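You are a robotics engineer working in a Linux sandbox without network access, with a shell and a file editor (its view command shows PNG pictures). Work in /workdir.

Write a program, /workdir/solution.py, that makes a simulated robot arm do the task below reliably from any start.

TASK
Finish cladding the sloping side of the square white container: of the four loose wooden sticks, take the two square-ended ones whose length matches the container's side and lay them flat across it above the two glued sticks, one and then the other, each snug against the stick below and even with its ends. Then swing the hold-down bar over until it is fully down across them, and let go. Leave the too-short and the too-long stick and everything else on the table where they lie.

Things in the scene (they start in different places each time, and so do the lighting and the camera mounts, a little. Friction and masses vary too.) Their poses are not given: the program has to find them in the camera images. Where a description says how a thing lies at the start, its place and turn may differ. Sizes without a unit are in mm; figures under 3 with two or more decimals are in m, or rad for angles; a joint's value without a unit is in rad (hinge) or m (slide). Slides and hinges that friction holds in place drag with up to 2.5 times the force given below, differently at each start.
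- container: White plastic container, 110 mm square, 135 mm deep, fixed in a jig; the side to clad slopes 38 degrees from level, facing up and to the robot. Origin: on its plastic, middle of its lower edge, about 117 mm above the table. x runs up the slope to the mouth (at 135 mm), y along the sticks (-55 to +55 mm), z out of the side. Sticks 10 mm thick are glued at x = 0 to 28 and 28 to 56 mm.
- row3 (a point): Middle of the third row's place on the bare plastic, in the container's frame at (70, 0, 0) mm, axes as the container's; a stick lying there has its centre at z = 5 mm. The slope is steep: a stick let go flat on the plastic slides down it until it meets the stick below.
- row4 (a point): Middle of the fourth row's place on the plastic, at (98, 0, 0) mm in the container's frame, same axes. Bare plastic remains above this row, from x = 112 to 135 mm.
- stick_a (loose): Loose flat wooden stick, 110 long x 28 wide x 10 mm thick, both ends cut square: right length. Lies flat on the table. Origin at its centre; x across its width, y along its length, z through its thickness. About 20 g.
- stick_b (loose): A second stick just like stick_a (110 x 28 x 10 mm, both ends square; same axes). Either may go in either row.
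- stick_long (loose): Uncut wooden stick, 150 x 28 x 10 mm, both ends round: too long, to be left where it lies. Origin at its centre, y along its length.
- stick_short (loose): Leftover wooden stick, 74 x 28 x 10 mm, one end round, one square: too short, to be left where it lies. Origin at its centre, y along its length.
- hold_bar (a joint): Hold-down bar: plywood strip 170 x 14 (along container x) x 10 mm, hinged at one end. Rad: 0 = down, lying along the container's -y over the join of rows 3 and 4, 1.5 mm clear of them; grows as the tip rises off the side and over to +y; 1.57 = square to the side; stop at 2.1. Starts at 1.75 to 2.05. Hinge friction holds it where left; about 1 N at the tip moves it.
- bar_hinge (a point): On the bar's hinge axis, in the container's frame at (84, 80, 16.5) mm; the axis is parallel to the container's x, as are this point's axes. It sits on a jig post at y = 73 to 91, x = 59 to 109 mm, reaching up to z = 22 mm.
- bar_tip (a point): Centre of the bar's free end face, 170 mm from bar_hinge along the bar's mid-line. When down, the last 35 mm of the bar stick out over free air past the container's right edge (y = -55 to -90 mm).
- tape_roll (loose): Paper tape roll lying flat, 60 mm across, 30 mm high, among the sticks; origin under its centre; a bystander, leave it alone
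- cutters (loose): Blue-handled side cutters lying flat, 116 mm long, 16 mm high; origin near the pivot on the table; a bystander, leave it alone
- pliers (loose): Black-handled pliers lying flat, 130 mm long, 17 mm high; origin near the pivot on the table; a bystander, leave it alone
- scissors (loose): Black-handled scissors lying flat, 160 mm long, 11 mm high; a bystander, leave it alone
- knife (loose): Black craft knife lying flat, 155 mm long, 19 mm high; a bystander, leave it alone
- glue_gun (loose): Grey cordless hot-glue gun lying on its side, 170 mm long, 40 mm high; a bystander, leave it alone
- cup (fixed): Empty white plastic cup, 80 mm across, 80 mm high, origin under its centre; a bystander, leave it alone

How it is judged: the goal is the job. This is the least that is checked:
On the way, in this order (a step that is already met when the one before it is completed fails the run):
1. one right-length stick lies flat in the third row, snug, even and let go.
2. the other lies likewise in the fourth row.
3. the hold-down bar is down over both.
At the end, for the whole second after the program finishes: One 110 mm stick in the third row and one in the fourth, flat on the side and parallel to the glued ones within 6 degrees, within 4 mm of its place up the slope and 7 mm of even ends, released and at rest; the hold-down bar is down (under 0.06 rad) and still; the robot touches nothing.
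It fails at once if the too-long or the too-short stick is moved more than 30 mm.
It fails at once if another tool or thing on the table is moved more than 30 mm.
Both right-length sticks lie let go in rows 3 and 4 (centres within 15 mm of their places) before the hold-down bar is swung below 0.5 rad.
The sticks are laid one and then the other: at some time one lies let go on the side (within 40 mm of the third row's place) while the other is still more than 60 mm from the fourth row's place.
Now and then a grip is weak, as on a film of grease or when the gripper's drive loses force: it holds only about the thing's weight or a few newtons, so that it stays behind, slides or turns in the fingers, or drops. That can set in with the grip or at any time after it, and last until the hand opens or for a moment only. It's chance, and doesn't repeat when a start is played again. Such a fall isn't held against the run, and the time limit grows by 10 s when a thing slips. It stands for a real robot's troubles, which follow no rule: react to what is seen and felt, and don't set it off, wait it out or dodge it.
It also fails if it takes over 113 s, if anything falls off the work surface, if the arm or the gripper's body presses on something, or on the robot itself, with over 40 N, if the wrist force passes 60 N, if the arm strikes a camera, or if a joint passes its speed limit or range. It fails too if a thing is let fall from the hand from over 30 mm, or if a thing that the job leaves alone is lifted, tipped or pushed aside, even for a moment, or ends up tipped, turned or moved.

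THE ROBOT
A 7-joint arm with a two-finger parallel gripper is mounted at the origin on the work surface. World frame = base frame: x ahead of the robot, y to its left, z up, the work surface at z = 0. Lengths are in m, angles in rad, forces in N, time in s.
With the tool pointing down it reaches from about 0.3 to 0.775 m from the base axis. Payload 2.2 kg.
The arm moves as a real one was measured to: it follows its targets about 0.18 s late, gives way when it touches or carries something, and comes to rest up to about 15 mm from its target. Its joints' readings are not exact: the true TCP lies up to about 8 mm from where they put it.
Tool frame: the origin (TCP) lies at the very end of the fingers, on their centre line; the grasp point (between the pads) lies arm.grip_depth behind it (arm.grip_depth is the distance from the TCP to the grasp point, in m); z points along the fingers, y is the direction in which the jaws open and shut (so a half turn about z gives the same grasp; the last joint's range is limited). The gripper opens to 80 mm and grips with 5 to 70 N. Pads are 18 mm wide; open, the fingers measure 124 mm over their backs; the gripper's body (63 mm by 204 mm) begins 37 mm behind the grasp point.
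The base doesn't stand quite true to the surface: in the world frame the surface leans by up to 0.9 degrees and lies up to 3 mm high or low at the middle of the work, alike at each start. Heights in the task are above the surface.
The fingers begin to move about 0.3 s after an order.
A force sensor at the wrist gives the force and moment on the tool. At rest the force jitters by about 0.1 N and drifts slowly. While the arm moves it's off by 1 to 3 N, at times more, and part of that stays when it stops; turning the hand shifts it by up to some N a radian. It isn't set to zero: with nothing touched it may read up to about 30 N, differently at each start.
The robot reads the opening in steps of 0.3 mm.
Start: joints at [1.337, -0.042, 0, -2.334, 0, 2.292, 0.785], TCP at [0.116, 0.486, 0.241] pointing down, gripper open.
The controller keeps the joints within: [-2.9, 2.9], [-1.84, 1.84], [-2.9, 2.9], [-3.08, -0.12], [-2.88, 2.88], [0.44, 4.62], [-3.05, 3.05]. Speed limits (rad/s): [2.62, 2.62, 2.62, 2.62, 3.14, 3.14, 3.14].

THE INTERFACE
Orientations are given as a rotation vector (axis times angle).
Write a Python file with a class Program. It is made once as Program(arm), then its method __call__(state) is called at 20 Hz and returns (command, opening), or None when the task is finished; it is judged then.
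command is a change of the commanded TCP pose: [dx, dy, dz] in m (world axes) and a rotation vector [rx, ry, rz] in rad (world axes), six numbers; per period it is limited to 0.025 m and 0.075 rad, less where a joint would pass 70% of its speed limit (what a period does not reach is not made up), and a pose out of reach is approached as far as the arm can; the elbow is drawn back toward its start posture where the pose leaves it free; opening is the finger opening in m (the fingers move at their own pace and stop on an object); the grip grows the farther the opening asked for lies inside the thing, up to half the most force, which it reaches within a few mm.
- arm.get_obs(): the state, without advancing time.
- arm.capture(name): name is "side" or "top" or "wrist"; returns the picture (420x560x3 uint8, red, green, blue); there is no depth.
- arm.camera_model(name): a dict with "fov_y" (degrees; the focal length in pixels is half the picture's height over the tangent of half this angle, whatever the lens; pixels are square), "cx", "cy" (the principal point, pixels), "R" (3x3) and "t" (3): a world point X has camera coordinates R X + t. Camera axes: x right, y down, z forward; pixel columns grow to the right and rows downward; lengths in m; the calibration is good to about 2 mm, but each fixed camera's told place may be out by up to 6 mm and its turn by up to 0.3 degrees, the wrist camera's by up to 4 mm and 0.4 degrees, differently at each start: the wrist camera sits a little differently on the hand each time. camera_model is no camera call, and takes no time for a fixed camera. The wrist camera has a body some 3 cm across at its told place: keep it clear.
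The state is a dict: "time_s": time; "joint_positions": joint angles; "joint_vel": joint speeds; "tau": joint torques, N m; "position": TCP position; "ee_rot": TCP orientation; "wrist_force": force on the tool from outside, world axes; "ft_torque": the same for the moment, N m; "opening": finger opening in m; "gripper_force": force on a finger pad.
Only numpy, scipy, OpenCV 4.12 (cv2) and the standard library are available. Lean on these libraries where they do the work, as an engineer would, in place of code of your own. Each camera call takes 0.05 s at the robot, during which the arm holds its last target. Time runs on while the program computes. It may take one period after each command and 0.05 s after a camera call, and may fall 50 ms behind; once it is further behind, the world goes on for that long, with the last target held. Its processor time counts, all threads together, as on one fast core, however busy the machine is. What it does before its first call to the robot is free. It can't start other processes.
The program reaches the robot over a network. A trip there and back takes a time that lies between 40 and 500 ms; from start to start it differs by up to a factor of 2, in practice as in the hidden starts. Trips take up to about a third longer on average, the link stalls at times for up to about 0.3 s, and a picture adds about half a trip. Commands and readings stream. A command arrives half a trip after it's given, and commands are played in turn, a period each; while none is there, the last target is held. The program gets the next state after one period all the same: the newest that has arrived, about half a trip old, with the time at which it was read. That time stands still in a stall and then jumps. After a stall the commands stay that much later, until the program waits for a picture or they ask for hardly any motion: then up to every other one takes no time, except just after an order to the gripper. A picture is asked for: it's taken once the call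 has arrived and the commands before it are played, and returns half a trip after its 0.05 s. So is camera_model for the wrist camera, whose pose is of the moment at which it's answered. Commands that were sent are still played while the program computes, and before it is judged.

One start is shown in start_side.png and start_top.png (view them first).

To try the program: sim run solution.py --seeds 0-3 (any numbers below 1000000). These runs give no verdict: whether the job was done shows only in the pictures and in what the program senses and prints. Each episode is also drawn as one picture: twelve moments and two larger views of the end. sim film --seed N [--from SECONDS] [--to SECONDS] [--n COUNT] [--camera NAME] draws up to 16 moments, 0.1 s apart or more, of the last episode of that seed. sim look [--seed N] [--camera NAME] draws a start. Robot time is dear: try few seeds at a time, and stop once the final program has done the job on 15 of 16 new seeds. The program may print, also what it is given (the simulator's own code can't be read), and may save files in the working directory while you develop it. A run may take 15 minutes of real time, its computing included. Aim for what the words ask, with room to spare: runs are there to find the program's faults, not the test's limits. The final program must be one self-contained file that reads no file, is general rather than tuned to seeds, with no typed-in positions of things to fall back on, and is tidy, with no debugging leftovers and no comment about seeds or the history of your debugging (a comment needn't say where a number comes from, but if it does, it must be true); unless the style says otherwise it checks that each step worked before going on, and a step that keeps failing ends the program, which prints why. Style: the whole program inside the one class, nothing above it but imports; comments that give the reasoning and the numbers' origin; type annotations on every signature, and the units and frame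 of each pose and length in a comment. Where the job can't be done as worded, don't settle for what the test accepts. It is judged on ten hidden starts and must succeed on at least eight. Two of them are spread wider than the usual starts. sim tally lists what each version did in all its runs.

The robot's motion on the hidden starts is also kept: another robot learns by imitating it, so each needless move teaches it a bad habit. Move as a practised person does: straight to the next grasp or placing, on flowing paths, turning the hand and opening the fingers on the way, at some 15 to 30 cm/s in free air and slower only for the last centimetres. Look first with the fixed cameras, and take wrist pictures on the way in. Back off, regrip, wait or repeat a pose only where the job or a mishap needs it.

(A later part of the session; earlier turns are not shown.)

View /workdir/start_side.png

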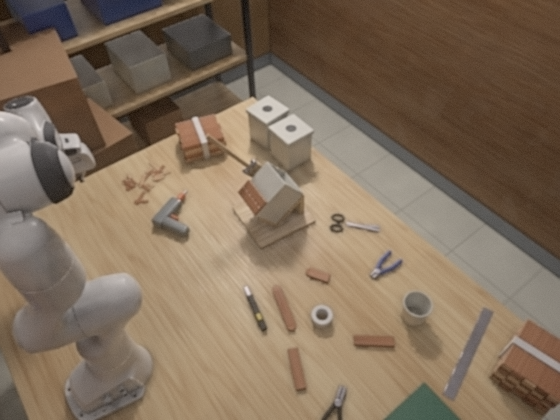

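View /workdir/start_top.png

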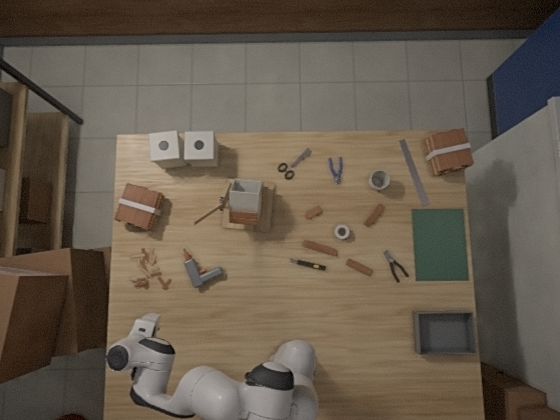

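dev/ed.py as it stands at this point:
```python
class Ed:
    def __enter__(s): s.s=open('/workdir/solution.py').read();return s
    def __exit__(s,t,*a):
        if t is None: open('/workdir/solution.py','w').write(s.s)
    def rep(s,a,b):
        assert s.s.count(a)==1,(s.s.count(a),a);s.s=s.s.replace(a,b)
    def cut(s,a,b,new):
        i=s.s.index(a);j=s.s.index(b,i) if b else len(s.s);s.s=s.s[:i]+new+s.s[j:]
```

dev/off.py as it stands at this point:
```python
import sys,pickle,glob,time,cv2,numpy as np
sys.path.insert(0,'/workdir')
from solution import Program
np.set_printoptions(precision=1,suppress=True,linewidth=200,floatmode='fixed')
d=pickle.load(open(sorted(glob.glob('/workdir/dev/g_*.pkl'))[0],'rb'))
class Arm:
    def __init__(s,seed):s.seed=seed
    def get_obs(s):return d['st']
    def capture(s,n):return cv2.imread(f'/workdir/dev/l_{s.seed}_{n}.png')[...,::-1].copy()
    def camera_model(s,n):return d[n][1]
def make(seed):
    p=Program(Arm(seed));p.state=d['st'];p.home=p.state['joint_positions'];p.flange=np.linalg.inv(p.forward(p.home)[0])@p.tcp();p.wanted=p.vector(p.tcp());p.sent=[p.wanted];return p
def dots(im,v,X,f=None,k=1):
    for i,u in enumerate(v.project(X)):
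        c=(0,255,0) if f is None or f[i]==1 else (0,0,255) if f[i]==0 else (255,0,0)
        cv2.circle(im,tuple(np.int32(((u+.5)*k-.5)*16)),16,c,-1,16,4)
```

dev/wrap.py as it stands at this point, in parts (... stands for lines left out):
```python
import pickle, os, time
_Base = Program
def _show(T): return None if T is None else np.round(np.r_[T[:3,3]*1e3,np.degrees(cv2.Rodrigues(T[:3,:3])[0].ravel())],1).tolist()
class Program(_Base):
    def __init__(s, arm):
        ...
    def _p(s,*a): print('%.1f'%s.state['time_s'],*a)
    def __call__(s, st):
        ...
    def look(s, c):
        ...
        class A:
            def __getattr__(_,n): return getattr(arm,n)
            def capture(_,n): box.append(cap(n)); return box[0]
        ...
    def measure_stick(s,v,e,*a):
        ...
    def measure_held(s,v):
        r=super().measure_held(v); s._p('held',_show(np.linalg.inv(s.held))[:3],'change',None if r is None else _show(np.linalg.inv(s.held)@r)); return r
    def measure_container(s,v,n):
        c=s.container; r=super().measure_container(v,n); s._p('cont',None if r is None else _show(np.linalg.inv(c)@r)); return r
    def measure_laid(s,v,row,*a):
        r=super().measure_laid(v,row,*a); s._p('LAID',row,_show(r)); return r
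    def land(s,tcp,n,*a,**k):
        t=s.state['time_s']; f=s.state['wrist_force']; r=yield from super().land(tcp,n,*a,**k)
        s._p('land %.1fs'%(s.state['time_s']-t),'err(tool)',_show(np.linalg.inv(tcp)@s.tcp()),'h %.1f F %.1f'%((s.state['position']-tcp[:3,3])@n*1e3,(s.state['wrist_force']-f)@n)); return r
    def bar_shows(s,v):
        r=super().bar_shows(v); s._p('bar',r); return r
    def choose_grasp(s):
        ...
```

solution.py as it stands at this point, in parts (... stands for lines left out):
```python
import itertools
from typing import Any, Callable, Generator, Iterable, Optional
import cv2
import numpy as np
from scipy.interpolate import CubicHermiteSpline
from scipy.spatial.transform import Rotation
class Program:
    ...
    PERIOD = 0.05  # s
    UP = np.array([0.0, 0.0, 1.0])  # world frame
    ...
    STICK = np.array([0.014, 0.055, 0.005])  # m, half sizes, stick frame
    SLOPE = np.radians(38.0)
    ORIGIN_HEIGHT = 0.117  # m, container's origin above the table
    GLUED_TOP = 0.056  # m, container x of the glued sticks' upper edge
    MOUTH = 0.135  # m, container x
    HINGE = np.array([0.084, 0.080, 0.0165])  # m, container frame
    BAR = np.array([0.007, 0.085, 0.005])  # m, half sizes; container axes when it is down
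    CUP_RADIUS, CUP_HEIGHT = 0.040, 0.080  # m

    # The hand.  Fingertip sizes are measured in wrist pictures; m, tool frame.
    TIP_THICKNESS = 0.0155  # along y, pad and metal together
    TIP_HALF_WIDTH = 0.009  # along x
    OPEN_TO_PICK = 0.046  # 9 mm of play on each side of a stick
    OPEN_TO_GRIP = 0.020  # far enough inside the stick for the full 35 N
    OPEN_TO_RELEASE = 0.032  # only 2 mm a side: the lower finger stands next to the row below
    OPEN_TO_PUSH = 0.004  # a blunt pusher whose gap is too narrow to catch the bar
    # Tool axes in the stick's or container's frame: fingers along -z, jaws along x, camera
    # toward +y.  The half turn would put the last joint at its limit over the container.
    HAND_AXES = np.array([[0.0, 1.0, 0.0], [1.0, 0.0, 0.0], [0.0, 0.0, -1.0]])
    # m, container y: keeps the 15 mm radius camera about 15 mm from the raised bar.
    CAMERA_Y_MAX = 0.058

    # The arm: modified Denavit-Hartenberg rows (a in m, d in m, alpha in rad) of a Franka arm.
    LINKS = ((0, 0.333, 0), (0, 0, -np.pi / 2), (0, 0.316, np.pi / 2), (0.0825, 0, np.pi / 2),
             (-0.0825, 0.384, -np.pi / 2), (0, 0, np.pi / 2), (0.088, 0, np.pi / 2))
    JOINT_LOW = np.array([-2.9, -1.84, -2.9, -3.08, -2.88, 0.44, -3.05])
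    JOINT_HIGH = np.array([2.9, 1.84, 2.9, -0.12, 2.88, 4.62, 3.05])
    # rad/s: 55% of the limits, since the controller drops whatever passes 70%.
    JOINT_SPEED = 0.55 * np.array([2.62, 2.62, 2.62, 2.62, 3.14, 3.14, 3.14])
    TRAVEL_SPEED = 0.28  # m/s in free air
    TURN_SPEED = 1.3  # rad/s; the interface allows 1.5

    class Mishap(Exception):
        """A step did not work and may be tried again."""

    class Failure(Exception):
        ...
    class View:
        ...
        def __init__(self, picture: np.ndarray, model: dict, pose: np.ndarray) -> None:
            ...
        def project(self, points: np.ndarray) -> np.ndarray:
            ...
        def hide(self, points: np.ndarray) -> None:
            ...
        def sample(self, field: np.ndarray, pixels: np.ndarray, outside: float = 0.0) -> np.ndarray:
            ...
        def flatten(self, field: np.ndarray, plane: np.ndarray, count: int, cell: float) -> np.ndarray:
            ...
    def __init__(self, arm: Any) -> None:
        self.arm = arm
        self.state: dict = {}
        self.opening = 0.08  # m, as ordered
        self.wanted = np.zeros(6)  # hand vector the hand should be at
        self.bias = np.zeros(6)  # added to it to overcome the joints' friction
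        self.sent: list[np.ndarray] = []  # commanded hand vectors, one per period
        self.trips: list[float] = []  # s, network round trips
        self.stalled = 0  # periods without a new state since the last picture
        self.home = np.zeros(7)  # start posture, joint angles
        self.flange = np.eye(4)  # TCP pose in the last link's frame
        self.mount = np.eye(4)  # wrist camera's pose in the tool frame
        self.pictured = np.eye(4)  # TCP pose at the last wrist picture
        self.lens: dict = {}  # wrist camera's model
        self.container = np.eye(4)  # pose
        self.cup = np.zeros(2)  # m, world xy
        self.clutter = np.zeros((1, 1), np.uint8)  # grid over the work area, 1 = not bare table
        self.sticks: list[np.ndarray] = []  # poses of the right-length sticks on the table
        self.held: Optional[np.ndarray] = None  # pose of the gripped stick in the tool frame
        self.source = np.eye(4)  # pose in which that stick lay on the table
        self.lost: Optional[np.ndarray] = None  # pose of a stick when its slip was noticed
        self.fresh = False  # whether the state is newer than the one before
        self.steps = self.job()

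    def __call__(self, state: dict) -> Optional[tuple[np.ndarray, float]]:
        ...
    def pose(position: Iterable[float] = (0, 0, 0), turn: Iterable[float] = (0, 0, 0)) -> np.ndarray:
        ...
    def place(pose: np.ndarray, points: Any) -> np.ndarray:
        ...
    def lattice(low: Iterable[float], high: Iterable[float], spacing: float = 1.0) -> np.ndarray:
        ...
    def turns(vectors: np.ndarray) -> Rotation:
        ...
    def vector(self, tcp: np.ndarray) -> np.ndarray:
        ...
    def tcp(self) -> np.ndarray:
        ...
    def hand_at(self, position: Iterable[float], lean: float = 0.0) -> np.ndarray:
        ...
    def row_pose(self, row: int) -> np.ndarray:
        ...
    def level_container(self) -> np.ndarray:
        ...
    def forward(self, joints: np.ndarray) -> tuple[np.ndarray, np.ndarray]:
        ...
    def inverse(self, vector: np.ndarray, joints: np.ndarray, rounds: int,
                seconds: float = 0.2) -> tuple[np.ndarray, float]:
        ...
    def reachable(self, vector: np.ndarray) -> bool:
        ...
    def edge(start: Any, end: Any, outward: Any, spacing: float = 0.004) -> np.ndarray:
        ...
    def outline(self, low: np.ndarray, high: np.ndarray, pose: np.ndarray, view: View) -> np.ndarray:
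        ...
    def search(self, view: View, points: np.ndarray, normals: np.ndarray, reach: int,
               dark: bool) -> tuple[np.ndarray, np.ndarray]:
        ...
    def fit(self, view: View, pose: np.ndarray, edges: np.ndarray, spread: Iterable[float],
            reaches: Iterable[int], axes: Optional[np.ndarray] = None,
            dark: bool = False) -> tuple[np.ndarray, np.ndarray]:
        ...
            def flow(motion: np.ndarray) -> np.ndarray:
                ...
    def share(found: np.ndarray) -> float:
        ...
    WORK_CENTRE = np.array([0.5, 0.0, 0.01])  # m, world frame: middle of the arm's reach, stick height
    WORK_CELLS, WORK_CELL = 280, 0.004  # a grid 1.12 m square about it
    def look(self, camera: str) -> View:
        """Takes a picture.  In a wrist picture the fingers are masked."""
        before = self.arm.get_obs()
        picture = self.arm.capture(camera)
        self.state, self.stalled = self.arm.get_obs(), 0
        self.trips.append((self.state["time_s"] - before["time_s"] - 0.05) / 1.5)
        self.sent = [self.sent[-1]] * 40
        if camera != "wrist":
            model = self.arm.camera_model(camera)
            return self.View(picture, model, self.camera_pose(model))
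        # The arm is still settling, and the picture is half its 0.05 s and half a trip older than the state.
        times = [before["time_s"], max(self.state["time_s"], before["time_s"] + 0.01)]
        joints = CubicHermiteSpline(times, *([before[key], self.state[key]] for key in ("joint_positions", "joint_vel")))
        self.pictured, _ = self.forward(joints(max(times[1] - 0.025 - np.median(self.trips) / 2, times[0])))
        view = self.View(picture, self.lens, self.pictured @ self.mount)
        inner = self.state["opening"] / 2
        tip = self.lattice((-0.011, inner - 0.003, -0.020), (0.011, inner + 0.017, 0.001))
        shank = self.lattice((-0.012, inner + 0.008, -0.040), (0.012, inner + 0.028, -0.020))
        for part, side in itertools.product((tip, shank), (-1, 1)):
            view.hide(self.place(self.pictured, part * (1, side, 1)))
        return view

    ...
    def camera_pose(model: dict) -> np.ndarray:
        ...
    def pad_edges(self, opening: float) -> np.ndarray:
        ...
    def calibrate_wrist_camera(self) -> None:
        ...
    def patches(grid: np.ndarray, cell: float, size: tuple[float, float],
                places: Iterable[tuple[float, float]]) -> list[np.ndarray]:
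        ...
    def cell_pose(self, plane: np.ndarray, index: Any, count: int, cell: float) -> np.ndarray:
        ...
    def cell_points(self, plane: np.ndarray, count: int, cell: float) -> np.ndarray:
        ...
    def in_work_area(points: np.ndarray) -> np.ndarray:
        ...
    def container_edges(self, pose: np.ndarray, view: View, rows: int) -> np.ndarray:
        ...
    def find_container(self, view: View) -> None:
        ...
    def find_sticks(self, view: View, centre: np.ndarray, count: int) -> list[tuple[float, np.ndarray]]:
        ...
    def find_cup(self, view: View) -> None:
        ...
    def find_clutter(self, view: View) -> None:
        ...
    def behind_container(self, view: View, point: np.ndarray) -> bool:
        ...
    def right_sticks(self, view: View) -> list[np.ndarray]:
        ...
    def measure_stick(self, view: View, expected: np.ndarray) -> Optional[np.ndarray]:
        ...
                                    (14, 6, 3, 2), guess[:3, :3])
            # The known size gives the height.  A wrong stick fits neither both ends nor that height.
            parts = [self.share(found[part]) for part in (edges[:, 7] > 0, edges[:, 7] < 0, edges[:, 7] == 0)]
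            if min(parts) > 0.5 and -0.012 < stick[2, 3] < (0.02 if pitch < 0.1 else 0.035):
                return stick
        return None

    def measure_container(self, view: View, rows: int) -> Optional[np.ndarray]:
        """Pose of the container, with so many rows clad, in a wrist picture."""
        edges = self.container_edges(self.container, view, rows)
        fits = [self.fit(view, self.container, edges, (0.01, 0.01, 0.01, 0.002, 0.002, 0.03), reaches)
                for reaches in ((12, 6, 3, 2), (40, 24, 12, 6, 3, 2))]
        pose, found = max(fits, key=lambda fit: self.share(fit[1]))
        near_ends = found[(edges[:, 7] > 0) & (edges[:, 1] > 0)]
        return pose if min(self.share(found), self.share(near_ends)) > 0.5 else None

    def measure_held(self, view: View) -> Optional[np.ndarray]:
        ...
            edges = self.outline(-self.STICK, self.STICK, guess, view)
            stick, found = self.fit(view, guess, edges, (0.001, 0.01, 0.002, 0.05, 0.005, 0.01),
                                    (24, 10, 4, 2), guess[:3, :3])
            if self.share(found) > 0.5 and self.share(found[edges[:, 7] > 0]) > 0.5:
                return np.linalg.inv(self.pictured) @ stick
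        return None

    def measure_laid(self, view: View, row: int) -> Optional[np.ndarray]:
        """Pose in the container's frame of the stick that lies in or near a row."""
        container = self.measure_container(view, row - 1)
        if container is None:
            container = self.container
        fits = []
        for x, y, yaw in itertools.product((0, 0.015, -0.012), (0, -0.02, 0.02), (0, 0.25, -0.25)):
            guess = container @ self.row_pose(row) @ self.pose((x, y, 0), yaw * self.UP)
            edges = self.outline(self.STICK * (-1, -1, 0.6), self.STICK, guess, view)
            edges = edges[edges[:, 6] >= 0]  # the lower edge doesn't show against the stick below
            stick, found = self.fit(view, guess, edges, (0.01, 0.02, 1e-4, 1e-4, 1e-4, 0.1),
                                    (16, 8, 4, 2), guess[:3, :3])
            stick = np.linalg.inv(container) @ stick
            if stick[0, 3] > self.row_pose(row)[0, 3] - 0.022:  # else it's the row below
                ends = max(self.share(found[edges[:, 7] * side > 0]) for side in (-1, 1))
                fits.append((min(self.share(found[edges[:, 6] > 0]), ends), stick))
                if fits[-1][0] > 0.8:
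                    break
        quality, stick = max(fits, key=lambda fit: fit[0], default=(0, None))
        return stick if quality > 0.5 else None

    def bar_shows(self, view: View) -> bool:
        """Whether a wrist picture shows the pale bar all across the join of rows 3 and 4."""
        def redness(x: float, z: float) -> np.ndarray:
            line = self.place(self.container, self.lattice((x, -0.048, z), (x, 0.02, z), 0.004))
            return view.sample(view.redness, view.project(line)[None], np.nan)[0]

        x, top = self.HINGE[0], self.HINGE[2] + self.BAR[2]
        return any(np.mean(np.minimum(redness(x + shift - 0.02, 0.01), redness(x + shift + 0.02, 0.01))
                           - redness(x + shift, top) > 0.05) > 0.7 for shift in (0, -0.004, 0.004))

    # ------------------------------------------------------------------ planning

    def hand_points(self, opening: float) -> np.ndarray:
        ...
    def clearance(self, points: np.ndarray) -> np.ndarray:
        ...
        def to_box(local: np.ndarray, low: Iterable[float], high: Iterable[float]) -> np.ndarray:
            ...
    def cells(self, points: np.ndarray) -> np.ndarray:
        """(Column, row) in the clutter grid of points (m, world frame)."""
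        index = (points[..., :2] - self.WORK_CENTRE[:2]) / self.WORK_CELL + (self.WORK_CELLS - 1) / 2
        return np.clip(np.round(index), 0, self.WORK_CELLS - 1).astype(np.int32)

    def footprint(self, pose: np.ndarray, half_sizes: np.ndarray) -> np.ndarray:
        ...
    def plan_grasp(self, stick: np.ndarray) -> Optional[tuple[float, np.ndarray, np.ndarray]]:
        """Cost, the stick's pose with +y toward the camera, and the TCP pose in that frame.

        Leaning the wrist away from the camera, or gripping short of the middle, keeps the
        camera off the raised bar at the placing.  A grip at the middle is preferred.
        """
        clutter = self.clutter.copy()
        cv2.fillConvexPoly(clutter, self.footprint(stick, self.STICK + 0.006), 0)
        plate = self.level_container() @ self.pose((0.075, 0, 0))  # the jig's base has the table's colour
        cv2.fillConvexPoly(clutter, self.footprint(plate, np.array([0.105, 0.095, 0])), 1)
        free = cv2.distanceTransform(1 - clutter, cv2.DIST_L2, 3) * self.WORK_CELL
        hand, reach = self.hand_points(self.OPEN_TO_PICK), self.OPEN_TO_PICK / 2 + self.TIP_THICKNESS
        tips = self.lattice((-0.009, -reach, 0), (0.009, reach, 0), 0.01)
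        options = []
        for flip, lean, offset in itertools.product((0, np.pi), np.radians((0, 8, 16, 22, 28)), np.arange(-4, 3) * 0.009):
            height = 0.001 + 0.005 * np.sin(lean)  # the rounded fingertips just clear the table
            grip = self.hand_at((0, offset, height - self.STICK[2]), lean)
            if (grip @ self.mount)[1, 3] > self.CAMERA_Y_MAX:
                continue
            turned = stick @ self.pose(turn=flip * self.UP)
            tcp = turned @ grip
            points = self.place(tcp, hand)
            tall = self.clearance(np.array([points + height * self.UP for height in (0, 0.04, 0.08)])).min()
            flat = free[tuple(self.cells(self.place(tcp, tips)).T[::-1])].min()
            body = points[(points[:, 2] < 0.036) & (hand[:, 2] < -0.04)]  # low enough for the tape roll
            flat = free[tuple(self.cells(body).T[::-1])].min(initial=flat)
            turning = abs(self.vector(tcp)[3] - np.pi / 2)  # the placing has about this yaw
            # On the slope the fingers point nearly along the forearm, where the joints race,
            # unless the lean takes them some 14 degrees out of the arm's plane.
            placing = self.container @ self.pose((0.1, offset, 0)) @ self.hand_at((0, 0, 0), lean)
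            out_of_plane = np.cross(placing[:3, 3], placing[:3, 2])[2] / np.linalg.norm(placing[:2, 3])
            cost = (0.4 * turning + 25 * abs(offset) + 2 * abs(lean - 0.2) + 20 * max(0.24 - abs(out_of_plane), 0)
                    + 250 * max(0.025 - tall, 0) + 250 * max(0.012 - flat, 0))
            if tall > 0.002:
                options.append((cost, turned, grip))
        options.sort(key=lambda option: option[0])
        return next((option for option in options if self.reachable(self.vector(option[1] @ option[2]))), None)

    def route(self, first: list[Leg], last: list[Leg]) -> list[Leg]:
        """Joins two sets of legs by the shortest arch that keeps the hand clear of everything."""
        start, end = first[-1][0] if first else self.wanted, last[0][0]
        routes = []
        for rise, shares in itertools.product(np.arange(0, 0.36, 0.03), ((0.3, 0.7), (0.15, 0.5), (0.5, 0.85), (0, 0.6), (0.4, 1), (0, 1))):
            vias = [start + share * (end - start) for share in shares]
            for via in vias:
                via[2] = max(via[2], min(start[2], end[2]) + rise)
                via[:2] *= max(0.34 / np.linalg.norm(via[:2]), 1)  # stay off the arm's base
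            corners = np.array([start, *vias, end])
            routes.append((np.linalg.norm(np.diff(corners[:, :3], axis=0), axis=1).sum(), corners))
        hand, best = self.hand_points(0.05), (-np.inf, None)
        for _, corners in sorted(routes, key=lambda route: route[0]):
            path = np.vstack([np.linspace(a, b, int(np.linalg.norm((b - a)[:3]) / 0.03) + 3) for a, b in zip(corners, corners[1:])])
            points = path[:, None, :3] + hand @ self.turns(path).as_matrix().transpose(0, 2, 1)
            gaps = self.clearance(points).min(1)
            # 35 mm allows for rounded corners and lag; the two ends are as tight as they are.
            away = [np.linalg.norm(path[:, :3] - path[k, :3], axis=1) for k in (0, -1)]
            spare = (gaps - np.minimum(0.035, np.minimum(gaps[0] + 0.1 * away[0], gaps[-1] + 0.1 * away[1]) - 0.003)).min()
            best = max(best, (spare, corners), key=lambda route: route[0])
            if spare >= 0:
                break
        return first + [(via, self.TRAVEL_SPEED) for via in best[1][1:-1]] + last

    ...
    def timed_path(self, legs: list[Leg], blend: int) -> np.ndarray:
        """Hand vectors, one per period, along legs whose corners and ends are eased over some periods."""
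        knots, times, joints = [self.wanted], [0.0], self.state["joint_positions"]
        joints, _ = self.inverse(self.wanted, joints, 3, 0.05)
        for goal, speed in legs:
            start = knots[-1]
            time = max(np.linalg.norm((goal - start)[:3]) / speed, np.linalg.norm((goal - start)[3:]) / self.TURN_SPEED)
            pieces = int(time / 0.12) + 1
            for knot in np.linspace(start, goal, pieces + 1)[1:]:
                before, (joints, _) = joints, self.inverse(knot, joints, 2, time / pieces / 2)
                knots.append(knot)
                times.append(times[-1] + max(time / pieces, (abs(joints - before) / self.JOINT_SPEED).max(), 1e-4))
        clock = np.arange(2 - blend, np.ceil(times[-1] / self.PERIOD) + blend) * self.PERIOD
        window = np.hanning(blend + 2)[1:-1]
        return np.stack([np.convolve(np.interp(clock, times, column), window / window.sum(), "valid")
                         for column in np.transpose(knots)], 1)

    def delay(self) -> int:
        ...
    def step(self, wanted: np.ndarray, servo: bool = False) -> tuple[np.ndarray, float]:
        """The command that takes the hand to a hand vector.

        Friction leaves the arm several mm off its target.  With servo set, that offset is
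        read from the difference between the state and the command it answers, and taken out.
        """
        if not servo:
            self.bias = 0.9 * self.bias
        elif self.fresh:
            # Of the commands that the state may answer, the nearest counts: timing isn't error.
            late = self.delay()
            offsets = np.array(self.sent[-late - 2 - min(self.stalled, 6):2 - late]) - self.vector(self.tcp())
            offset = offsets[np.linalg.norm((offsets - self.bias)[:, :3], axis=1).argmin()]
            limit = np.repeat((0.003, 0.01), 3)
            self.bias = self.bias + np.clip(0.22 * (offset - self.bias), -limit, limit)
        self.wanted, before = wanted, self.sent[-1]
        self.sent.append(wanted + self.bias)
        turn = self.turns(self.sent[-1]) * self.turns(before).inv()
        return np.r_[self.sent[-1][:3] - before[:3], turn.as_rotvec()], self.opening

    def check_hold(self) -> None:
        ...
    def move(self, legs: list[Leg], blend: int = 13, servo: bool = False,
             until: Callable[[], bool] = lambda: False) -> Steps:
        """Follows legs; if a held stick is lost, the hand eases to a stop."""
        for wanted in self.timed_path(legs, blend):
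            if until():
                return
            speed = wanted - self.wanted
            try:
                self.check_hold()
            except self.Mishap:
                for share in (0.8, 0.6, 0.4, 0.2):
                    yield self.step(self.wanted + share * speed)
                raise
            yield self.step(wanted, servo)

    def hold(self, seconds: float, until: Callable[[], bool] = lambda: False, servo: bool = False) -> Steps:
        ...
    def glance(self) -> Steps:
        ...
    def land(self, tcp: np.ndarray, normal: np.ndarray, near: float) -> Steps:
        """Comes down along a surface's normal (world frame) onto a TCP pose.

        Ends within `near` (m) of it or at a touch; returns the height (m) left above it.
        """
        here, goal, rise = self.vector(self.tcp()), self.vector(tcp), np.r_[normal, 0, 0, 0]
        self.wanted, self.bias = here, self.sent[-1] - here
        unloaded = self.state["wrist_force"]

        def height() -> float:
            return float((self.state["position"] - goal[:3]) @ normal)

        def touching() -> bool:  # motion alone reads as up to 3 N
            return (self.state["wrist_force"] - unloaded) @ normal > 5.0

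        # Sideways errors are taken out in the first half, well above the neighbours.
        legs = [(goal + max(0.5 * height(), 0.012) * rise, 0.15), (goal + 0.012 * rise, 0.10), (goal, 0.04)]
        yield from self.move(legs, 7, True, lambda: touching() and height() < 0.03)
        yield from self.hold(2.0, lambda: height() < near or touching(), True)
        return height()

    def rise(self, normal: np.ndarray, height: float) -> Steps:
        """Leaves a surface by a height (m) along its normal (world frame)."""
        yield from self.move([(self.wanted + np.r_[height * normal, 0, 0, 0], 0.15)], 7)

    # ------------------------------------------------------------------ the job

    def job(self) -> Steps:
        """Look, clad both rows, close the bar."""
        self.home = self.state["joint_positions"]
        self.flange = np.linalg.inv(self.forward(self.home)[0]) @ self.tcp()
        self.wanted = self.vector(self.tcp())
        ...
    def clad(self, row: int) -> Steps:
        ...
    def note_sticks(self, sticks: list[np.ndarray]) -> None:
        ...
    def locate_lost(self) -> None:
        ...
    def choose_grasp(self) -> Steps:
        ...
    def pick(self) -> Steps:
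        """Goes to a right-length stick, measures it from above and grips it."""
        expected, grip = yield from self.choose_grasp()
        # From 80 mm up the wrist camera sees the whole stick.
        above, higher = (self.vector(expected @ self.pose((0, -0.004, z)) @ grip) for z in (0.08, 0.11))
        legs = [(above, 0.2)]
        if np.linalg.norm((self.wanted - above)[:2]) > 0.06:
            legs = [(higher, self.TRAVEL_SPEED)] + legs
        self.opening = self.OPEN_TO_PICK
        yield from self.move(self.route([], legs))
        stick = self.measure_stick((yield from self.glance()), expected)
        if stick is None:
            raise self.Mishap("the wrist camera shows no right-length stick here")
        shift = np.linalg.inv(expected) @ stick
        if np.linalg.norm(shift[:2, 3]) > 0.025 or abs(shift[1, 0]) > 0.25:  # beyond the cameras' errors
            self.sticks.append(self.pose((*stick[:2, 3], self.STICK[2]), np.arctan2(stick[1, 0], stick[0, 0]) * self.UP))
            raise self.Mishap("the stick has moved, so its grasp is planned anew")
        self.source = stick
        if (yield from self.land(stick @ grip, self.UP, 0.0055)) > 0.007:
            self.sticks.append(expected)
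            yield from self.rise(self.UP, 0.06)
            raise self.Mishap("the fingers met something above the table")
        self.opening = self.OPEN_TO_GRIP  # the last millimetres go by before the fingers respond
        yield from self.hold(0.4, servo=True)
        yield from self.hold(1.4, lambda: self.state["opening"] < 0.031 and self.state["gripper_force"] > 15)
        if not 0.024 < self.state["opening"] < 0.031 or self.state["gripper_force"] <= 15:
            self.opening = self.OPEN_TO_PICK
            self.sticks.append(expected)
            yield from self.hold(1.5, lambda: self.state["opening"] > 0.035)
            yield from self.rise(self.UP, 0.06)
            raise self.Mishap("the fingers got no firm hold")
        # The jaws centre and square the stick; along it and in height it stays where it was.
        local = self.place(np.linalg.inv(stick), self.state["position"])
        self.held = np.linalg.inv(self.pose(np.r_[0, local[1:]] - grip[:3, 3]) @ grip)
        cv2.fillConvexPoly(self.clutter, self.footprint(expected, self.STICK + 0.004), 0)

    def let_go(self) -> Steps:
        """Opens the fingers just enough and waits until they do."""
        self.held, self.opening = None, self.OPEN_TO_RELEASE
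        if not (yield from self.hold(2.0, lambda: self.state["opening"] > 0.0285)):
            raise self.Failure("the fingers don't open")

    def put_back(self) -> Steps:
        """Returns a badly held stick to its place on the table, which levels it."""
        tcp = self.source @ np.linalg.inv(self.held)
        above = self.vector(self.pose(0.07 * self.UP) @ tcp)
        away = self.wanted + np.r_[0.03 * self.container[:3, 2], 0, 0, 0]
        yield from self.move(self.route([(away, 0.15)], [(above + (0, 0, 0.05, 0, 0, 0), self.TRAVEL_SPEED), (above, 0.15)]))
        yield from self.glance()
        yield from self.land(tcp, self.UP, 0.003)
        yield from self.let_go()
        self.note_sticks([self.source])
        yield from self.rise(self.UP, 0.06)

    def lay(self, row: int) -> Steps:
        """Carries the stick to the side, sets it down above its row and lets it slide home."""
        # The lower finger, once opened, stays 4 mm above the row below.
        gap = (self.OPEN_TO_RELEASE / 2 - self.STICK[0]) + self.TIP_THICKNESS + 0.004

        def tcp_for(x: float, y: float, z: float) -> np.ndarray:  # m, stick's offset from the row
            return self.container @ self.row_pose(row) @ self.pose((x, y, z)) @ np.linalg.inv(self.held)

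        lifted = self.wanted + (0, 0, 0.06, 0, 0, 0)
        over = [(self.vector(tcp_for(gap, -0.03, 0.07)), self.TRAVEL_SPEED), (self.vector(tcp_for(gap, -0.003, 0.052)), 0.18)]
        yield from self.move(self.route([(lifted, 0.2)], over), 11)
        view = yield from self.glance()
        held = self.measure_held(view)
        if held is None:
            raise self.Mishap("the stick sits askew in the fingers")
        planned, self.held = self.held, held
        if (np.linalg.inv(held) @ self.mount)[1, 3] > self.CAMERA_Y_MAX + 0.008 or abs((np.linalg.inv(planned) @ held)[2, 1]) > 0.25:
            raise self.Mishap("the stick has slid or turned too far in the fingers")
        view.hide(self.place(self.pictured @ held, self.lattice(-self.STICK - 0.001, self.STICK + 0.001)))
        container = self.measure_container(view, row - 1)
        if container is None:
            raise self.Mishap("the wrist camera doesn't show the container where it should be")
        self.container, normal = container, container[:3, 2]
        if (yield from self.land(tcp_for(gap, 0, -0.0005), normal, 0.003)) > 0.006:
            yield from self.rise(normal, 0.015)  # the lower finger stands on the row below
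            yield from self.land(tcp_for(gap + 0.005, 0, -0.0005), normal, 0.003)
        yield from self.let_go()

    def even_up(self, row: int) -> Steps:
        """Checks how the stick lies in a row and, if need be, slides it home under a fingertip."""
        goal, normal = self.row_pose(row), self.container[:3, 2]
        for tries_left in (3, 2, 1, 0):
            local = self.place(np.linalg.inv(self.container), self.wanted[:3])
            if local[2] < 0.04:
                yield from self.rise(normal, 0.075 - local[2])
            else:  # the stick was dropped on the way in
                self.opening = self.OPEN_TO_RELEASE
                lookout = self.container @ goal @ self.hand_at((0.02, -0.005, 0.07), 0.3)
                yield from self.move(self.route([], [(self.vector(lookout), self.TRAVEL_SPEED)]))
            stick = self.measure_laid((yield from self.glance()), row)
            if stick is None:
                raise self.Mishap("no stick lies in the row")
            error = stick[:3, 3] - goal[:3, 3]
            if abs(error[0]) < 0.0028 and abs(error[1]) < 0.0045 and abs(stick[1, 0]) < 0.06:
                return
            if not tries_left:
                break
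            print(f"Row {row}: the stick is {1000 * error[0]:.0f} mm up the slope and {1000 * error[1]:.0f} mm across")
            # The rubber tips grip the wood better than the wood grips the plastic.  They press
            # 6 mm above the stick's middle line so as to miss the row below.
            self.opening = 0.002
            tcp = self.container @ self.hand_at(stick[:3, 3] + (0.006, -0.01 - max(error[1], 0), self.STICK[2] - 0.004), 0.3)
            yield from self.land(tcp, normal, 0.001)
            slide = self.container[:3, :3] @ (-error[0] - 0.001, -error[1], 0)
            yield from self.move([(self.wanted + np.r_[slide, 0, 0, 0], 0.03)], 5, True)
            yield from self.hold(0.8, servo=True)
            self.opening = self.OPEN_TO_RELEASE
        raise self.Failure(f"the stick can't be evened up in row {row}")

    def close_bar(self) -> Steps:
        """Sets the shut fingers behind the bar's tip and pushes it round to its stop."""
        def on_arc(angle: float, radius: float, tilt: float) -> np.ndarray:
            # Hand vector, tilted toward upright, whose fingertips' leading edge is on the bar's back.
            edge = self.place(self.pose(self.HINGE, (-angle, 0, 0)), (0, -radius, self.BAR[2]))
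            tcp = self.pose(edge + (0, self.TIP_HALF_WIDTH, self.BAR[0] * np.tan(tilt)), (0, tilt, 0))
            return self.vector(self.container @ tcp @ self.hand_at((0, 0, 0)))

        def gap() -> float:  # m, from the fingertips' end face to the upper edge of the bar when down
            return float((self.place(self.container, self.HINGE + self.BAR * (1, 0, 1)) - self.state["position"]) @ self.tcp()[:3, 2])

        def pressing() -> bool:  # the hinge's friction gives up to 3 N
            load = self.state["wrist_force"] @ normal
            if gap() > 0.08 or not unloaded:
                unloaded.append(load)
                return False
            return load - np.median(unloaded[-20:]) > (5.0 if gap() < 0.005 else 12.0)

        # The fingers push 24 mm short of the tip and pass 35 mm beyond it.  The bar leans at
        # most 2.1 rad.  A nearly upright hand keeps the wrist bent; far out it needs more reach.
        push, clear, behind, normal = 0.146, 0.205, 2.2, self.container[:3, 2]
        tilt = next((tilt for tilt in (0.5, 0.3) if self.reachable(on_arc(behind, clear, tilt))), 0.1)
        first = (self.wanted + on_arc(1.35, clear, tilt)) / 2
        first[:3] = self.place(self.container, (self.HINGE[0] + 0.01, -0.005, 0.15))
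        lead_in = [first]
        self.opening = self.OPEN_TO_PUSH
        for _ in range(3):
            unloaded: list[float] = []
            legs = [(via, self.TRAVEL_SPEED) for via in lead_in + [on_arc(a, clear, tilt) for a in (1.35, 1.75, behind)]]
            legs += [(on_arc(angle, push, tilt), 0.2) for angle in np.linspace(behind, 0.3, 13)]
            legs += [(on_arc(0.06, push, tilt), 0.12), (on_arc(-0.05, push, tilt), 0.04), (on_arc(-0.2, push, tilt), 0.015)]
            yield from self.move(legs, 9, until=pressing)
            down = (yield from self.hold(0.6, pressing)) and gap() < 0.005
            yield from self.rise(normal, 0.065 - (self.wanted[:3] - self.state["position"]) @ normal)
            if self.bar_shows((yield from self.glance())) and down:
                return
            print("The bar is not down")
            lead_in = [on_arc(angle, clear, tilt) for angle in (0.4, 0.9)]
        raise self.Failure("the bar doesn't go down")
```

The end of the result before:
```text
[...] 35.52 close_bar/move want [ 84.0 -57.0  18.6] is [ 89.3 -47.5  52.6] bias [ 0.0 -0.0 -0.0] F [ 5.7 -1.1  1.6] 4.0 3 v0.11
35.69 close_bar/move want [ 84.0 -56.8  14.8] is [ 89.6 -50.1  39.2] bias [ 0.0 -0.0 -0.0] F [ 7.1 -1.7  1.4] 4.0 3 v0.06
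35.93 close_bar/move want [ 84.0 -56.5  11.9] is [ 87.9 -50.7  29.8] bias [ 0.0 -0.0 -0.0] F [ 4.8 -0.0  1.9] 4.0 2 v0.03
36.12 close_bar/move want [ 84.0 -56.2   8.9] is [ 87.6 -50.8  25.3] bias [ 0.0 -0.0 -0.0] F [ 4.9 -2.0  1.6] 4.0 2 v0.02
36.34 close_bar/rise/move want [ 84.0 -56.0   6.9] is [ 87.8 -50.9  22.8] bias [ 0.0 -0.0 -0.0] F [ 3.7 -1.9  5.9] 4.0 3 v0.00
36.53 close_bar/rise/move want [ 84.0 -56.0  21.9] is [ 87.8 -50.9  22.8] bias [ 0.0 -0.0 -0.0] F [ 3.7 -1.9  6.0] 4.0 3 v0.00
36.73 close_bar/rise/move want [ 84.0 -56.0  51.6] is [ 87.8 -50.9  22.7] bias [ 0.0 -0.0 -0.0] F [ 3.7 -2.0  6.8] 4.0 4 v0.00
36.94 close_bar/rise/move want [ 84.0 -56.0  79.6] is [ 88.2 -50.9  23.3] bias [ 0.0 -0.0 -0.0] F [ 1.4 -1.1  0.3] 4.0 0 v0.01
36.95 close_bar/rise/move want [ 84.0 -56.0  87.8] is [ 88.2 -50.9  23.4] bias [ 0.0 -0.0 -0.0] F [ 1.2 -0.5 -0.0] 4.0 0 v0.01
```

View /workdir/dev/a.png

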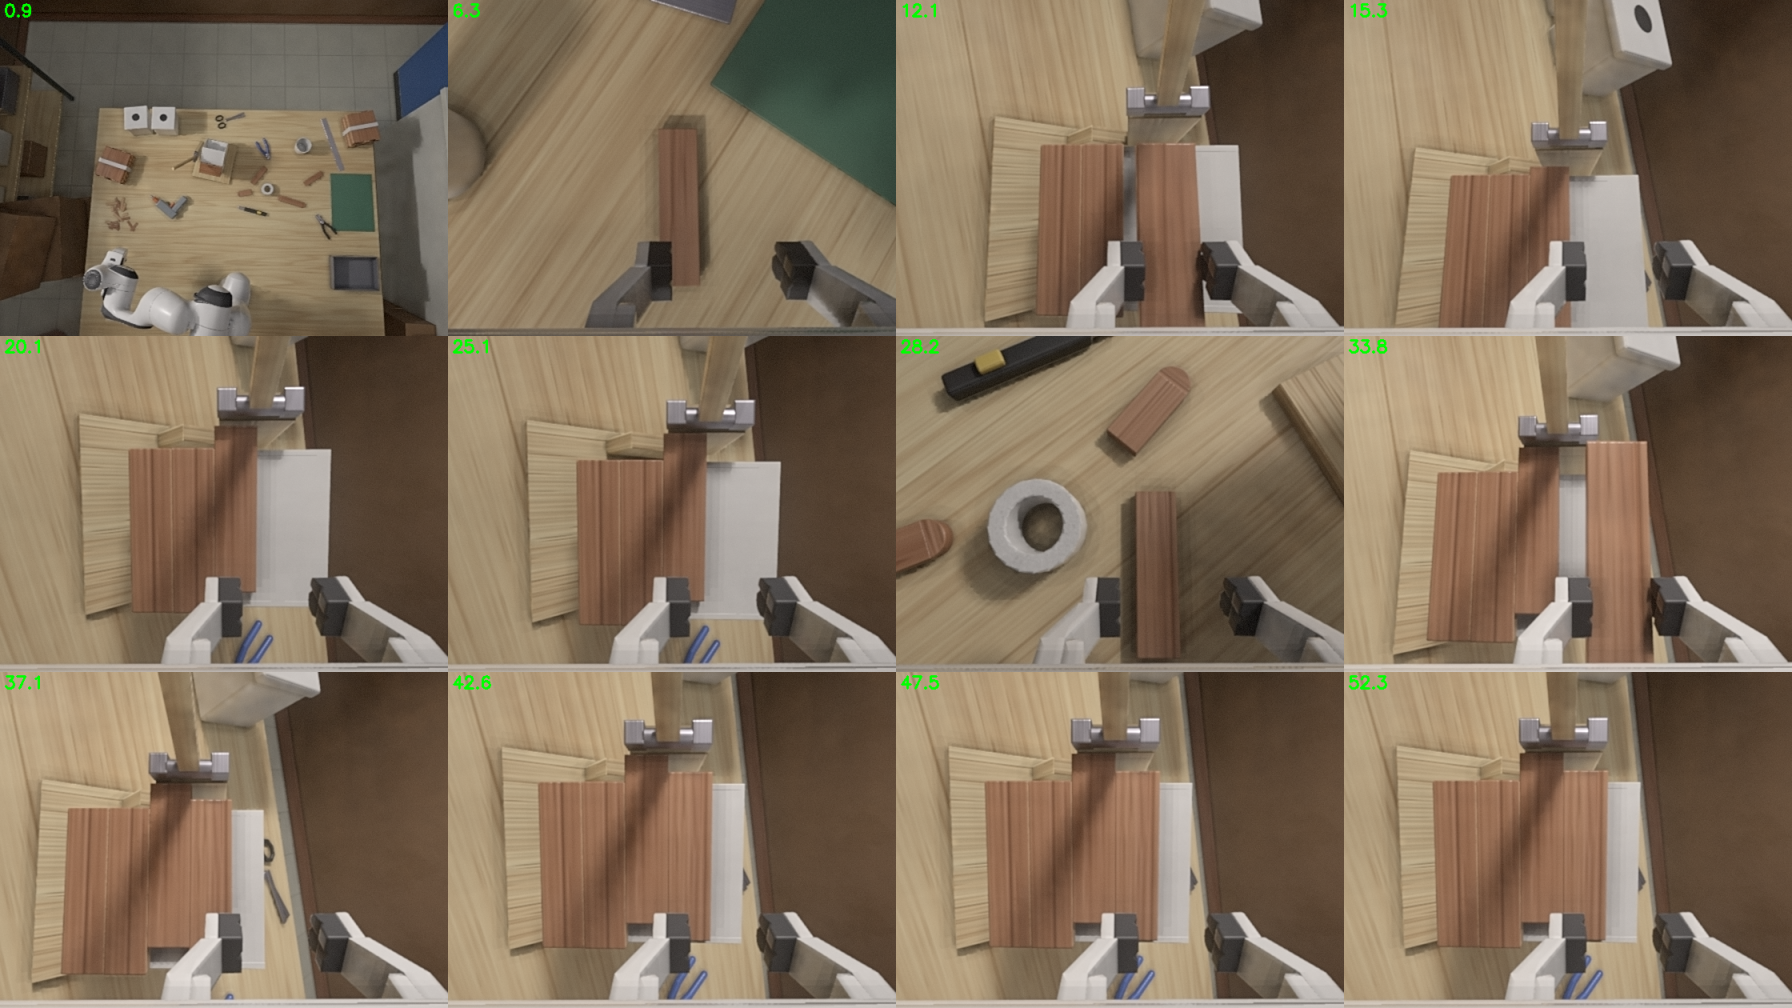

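```bash
cd /workdir; python3 - <<'E'
import sys;sys.path.insert(0,'dev')
from ed import Ed
with Ed() as e:
    e.rep("    OPEN_TO_PICK = 0.046","    OPEN_TO_LOOK = 0.060  # keeps the fingers off the stick in the picture from above\n    OPEN_TO_PICK = 0.046")
    e.rep("0.032  # only 2 mm a side: the lower finger stands next to the row below","0.039  # room for the stick to swing 20 degrees as it slides, without wedging")
    e.rep("    CAMERA_Y_MAX = 0.058","    CAMERA_Y_MAX = 0.060")
    e.rep("    TRAVEL_SPEED =","    # rad: how far friction leaves each joint behind its target, fitted to logged runs.\n    JOINT_STICTION = np.array([0.003, 0.011, 0.002, 0.013, 0.005, 0.004, 0.012])\n    TRAVEL_SPEED =")
    e.rep("        inner = self.state[\"opening\"] / 2\n","        view.hidden[-12:] = 1  # the gripper's body may reach into the last rows\n        inner = self.state[\"opening\"] / 2\n")
    # laid stick
    e.rep("    def measure_container(self, view: View, rows: int) -> Optional[np.ndarray]:\n        \"\"\"Pose of the container, with so many rows clad, in a wrist picture.\"\"\"\n        edges = self.container_edges(self.container, view, rows)\n",
     "    def measure_container(self, view: View, rows: int, covered: bool = False) -> Optional[np.ndarray]:\n        \"\"\"Pose of the container in a wrist picture, with so many rows clad and the next bare or covered.\"\"\"\n        edges = self.container_edges(self.container, view, rows)\n        if covered:\n            edges = edges[(edges[:, 0] < self.GLUED_TOP - 0.002) | (edges[:, 0] > 2 * self.STICK[0] * (rows + 1) + 0.003)]\n")
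    e.cut("    def measure_laid(","    def bar_shows(",'''    def measure_laid(self, view: View, row: int) -> Optional[np.ndarray]:
        """Pose in the container's frame of the stick that lies in or near a row."""
        container = self.measure_container(view, row - 1, covered=True)
        if container is None:
            container = self.container
        half, along, fits = self.STICK, np.arange(-30, 100) * 0.001, []
        for x, yaw in itertools.product((0, 0.015, -0.012), (0, 0.25, -0.25)):
            # The upper edge fixes all but the place along the row ...
            stick = container @ self.row_pose(row) @ self.pose((x, 0, 0), yaw * self.UP)
            upper = self.edge(half * (1, -0.7, 1), half * (1, 0.7, 1), (1, 0, 0))
            stick, found = self.fit(view, stick, upper, (0.01, 1e-4, 1e-4, 1e-4, 1e-4, 0.1), (16, 8, 4, 2), stick[:3, :3])
            # ... which the end under the camera gives: the red stops there.
            strip = np.array([[(x, y, half[2]) for y in along] for x in (0.004, 0.007, 0.01)])
            profile = view.sample(view.redness, view.project(self.place(stick, strip))).mean(0)
            pale = np.convolve(profile < np.median(profile[30:55]) - 0.09, np.ones(3), "valid") == 3
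            if not pale[40:].any():
                continue
            stick = stick @ self.pose((0, along[40 + pale[40:].argmax()] - half[1], 0))
            end = self.edge(half * (-0.3, 1, 1), half * (0.9, 1, 1), (0, 1, 0), 0.002)
            stick, at_end = self.fit(view, stick, end, (1e-4, 0.003, 1e-4, 1e-4, 1e-4, 1e-4), (5, 2), stick[:3, :3])
            stick = np.linalg.inv(container) @ stick
            if stick[0, 3] > self.row_pose(row)[0, 3] - 0.022 and self.share(at_end) > 0.4:  # else the row below
                fits.append((self.share(found), stick))
                if fits[-1][0] > 0.8:
                    break
        quality, stick = max(fits, key=lambda fit: fit[0], default=(0, None))
        return stick if quality > 0.6 else None

''')
    # grasp
    e.cut("        for flip, lean, offset in itertools","            turned = stick",'''        for flip, lean, offset in itertools.product((0, np.pi), np.radians((0, 8, 16, 22, 28)), np.arange(-4, 3) * 0.009):
            # The fingertips' lowest corner goes right to the table, which in trials was met
            # about 2 mm lower than the wrist picture put it.
            grip = self.hand_at((0, offset, self.TIP_HALF_WIDTH * np.sin(lean) - 0.0015 - self.STICK[2]), lean)
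            excess = (grip @ self.mount)[1, 3] - self.CAMERA_Y_MAX
            if excess > 0.009:
                continue
            offset = grip[1, 3] = offset - max(excess, 0)
''')
    e.rep("0.4 * turning + 25 * abs(offset)","0.4 * turning + 35 * abs(offset)")
    e.rep("points[..., :2] - self.WORK_CENTRE[:2]) / self.WORK_CELL","points[..., :2] - self.WORK_CENTRE[:2] - self.drift) / self.WORK_CELL")
    e.rep("        self.cup = np.zeros(2)","        self.drift = np.zeros(2)  # m, world xy: where the hand finds things less where the top camera puts them\n        self.cup = np.zeros(2)")
    e.rep("            return self.View(picture, model, self.camera_pose(model))","            return self.View(picture, model, self.pose((*self.drift * (camera == \"top\"), 0)) @ self.camera_pose(model))")
    # motion
    e.rep("knots, times, joints = [self.wanted], [0.0]","knots, times, joints = [self.wanted], [0.0]")
    e.rep('''        if not servo:
            self.bias = 0.9 * self.bias
        elif self.fresh:''','''        if servo and self.fresh:''')
    e.rep('''        for wanted in self.timed_path(legs, blend):
''','''        if not servo:
            self.wanted, self.bias = self.sent[-1], np.zeros(6)
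        for wanted in self.timed_path(legs, blend):
''')
    e.rep("first[-1][0] if first else self.wanted","first[-1][0] if first else self.sent[-1]")
    e.cut("        # Sideways errors are taken","    # ------------------------------------------------------------------ the job",'''        # Sideways errors are taken out above the neighbours.  The arm is heavy, so a touch
        # at 5 cm/s gives over 30 N: the last centimetre goes at half that.
        legs = [(goal + max(0.4 * height(), 0.012) * rise, 0.16), (goal + 0.012 * rise, 0.10), (goal, 0.025)]
        yield from self.move(legs, 7, True, lambda: touching() and height() < 0.03)
        yield from self.hold(2.0, lambda: height() < near or touching(), True)
        if touching():  # press no further
            shortfall = (height() - (self.wanted - goal) @ rise) * rise
            self.wanted, self.bias = self.wanted + shortfall, self.bias - shortfall
        return height()

    def lift_off(self, normal: np.ndarray, height: float) -> list[Leg]:
        """Legs that leave a surface by a height (m) along its normal (world frame).

        Each joint that reverses stands still until its target has crossed the friction band,
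        which bends the path and drags the stick.  The first leg crosses all bands at once.
        """
        _, jacobian = self.forward(self.state["joint_positions"])
        rates = np.linalg.pinv(jacobian, 0.02) @ np.r_[normal, 0, 0, 0]  # rad per m
        twist = jacobian @ (2 * self.JOINT_STICTION * np.tanh(rates / 0.5))
        turned = self.pose(self.sent[-1][:3] + twist[:3], twist[3:])
        turned[:3, :3] = turned[:3, :3] @ self.turns(self.sent[-1]).as_matrix()
        start, rise = self.vector(turned), np.r_[normal, 0, 0, 0]
        return [(start, 0.12), (start + 0.012 * rise, 0.08), (start + height * rise, 0.2)]

    def rise(self, normal: np.ndarray, height: float) -> Steps:
        """Leaves a surface by a height (m) along its normal (world frame)."""
        yield from self.move(self.lift_off(normal, height), 5)

''')
    e.cut("        # From 80 mm up the wrist","        if (yield from self.land(stick @ grip",'''        # From 80 mm up, and back far enough for a leaning camera, the whole stick shows.
        camera = grip @ self.mount
        back = min(0.2 * (0.1 - camera[1, 2]) - camera[1, 3], 0)
        above, higher = (self.vector(expected @ self.pose((0, back, z)) @ grip) for z in (0.08, 0.12))
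        legs = [(above, 0.2)]
        if np.linalg.norm((self.sent[-1] - above)[:2]) > 0.06:
            legs = [(higher, self.TRAVEL_SPEED)] + legs
        self.opening = self.OPEN_TO_LOOK
        yield from self.move(self.route([], legs))
        stick = self.measure_stick((yield from self.glance()), expected)
        if stick is None:
            yield from self.move([(higher + (0, 0, 0.03, 0, 0, 0), 0.15)], 7)
            stick = self.measure_stick((yield from self.glance()), expected)
        if stick is None:
            raise self.Mishap("the wrist camera shows no right-length stick here")
        shift = (stick - expected)[:2, 3]
        if np.linalg.norm(shift) > (0.02 if self.drift.any() else 0.035) or stick[:3, 1] @ expected[:3, 1] < 0.97:
            self.note_sticks([self.pose((*stick[:2, 3], self.STICK[2]), np.arctan2(stick[1, 0], stick[0, 0]) * self.UP)])
            raise self.Mishap("the stick has moved, so its grasp is planned anew")
        if not self.drift.any():  # most of the top camera's error is the same all over the table
            self.drift, self.cup = shift, self.cup + shift
            self.container, *self.sticks = (self.pose((*shift, 0)) @ pose for pose in (self.container, *self.sticks))
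        self.source, self.opening = stick, self.OPEN_TO_PICK
''')
    e.s=e.s.replace("self.sticks.append(expected)","self.note_sticks([stick])")
    e.rep("self.footprint(expected, self.STICK + 0.004)","self.footprint(stick, self.STICK + 0.006)")
    e.rep("self.UP, 0.0055)) > 0.007","self.UP, 0.005)) > 0.008")
    e.rep("np.r_[0, local[1:]] - grip[:3, 3]) @ grip)","np.r_[0, local[1], local[2] + 0.002] - grip[:3, 3]) @ grip)")
    e.rep('self.hold(2.0, lambda: self.state["opening"] > 0.0285)','self.hold(2.0, lambda: self.state["opening"] > 0.0285, True)')
    e.rep("away = self.wanted + np.r_","away = self.sent[-1] + np.r_")
    e.rep("        lifted = self.wanted + (0, 0, 0.06, 0, 0, 0)\n","")
    e.rep("self.route([(lifted, 0.2)], over), 11)","self.route(self.lift_off(self.UP, 0.06), over), 9)")
    e.cut("        goal, normal = self.row_pose(row), self","    def close_bar(",'''        goal, normal = self.row_pose(row), self.container[:3, 2]
        for tries_left in (3, 2, 1, 0):
            if (self.state["position"] - self.container[:3, 3]) @ normal < 0.03:
                yield from self.rise(normal, 0.065)
            else:  # the stick was dropped on the way in
                lookout = self.container @ goal @ self.hand_at((0.02, -0.01, 0.07), 0.3)
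                yield from self.move(self.route([], [(self.vector(lookout), self.TRAVEL_SPEED)]))
            stick = self.measure_laid((yield from self.glance()), row)
            if stick is None:
                raise self.Mishap("no stick lies in the row")
            error = stick[:3, 3] - goal[:3, 3]
            if abs(error[0]) < 0.003 and abs(error[1]) < 0.005 and abs(stick[1, 0]) < 0.06:
                return
            if tries_left:
                print(f"Row {row}: the stick is {1000 * error[0]:.0f} mm up the slope and {1000 * error[1]:.0f} mm across")
                yield from self.drag(stick, -error)
        raise self.Failure(f"the stick can't be evened up in row {row}")

    def drag(self, stick: np.ndarray, way: np.ndarray) -> Steps:
        """Slides a stick (pose) some way (m), both in the container's frame, under the shut fingertips.

        The rubber tips hold the wood better than the wood holds the plastic.
        """
        def near(point: np.ndarray) -> bool:  # sideways only
            return np.linalg.norm(((self.state["position"] - point[:3]) @ self.container[:3, :3])[:2]) < 0.0015

        # The hand keeps its lean.  The tips go 6 mm up-slope of the middle to miss the row below.
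        lean, normal = np.arcsin(self.container[:3, 1] @ self.tcp()[:3, 2]), self.container[:3, 2]
        tcp = self.hand_at((stick[0, 3] + 0.006, 0, 0.01 + self.TIP_HALF_WIDTH * abs(np.sin(lean))), lean)
        tcp[1, 3] = min(self.CAMERA_Y_MAX - (tcp @ self.mount)[1, 3] - max(way[1], 0), stick[1, 3])
        tcp, self.opening = self.container @ tcp, 0.002
        yield from self.land(self.pose(0.006 * normal) @ tcp, normal, 0.004)
        yield from self.hold(2.0, lambda: near(tcp[:3, 3]), True)
        yield from self.move([(self.vector(self.pose(-0.003 * normal) @ tcp), 0.025)], 3, True)
        yield from self.hold(0.5, servo=True)
        start = self.vector(self.tcp())
        end = start + np.r_[self.container[:3, :2] @ way[:2], 0, 0, 0]
        self.wanted, self.bias = start, self.sent[-1] - start
        yield from self.move([(end, 0.03)], 5, True)
        yield from self.hold(4.0, lambda: near(end), True)
        self.opening = self.OPEN_TO_RELEASE

''')
    e.rep("first = (self.wanted + on_arc","first = (self.sent[-1] + on_arc")
    e.rep("self.rise(normal, 0.065 - (self.wanted[:3] - self.state[\"position\"]) @ normal)","self.rise(normal, 0.06)")
s=open('dev/wrap.py').read()
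s=s.replace("def measure_container(s,v,n):","def measure_container(s,v,n,**k):").replace("measure_container(v,n)","measure_container(v,n,**k)")
open('dev/wrap.py','w').write(s)
E
cd dev; cat > t_re.py <<'E'
from off import *
p=make(0)
def show(T): return None if T is None else np.r_[T[:3,3]*1e3,np.degrees(cv2.Rodrigues(T[:3,:3])[0].ravel())]
for f in sys.argv[1:] or sorted(glob.glob('logs/*')):
    log,pics=pickle.load(open(f,'rb'));print(f)
    for c in pics[2:]:
        if c['cam']!='wrist':continue
        v=p.View(c['img'],d['wrist'][1],c['pictured']@c['mount']);v.hidden=c['hidden'];v.hidden[-12:]=1;p.container=c['C'];t=c['state']['time_s']
        tag=[l['tag'] for l in log if l['time_s']<t][-1]
        if 'even_up' in tag or 'check' in tag: print(' %.1f'%t,p.measure_container(v,2,covered=True) is not None,show(p.measure_laid(v,3)),show(p.measure_laid(v,4)))
        elif 'pick' in tag: print(' %.1f pick'%t,show(p.measure_stick(v,c['pictured']@np.linalg.inv(p.hand_at((0,0,.08),.2)))))
E
python3 t_re.py
```

```text
logs/1799221972559.pkl
 6.3 pick [543.0 -85.5   8.4   0.0   0.0  86.5]
 16.2 pick None
 18.7 pick [ 645.3 -147.5   10.8   -0.0    0.0  -47.8]
logs/1799222299364.pkl
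 5.1 pick [ 378.4 -264.7    5.6   -0.0   -0.0   89.0]
 13.2 True [69.2  5.9  5.0  0.0  0.0  0.2] None
 17.2 pick None
 19.7 pick [430.0 -88.4   7.3  -0.0  -0.0  74.7]
 27.4 True [70.0  3.5  5.0 -0.0  0.0 -0.4] [97.3  6.7  5.0 -0.0  0.0  0.1]
logs/1799222299862.pkl
 4.2 pick None
 6.7 pick None
 15.1 pick None
 17.8 pick None
 24.3 pick None
logs/1799222310262.pkl
 6.3 pick [ 577.1 -421.3   15.0    1.8   -5.5 -145.4]
 15.3 True [68.9  6.0  5.0 -0.0  0.0 -0.0] None
 20.1 True [68.8 14.6  5.0 -0.0 -0.0 -0.1] None
 25.1 pick None
 28.2 pick None
 37.1 True [97.3  5.7  5.0 -0.0 -0.0  0.2] [97.3  5.7  5.0 -0.0 -0.0  0.2]
 42.6 True [97.5  6.3  5.0 -0.0  0.0  0.1] [97.5  6.3  5.0 -0.0  0.0  0.1]
 47.5 True [97.5  6.3  5.0 -0.0  0.0  0.1] [97.5  6.3  5.0 -0.0  0.0  0.2]
logs/1799222340742.pkl
 5.6 pick [ 542.4 -336.4    9.5    0.0   -0.0  -23.5]
 14.0 True None None
 18.4 True [69.8 20.0  5.0  0.0  0.0 -0.5] None
 23.7 pick None
 27.7 pick [ 646.9 -319.8   12.1    0.0   -0.0  -57.1]
 37.5 pick None
 43.6 pick [ 359.6  223.0    6.2    0.0   -0.0 -124.5]
 48.4 pick [ 364.1  236.2    7.2    0.0   -0.0 -125.0]
 56.8 True [94.5  9.1  5.0 -0.0  0.0  4.1] [97.3  9.0  5.0  0.0 -0.0 -0.6]
```

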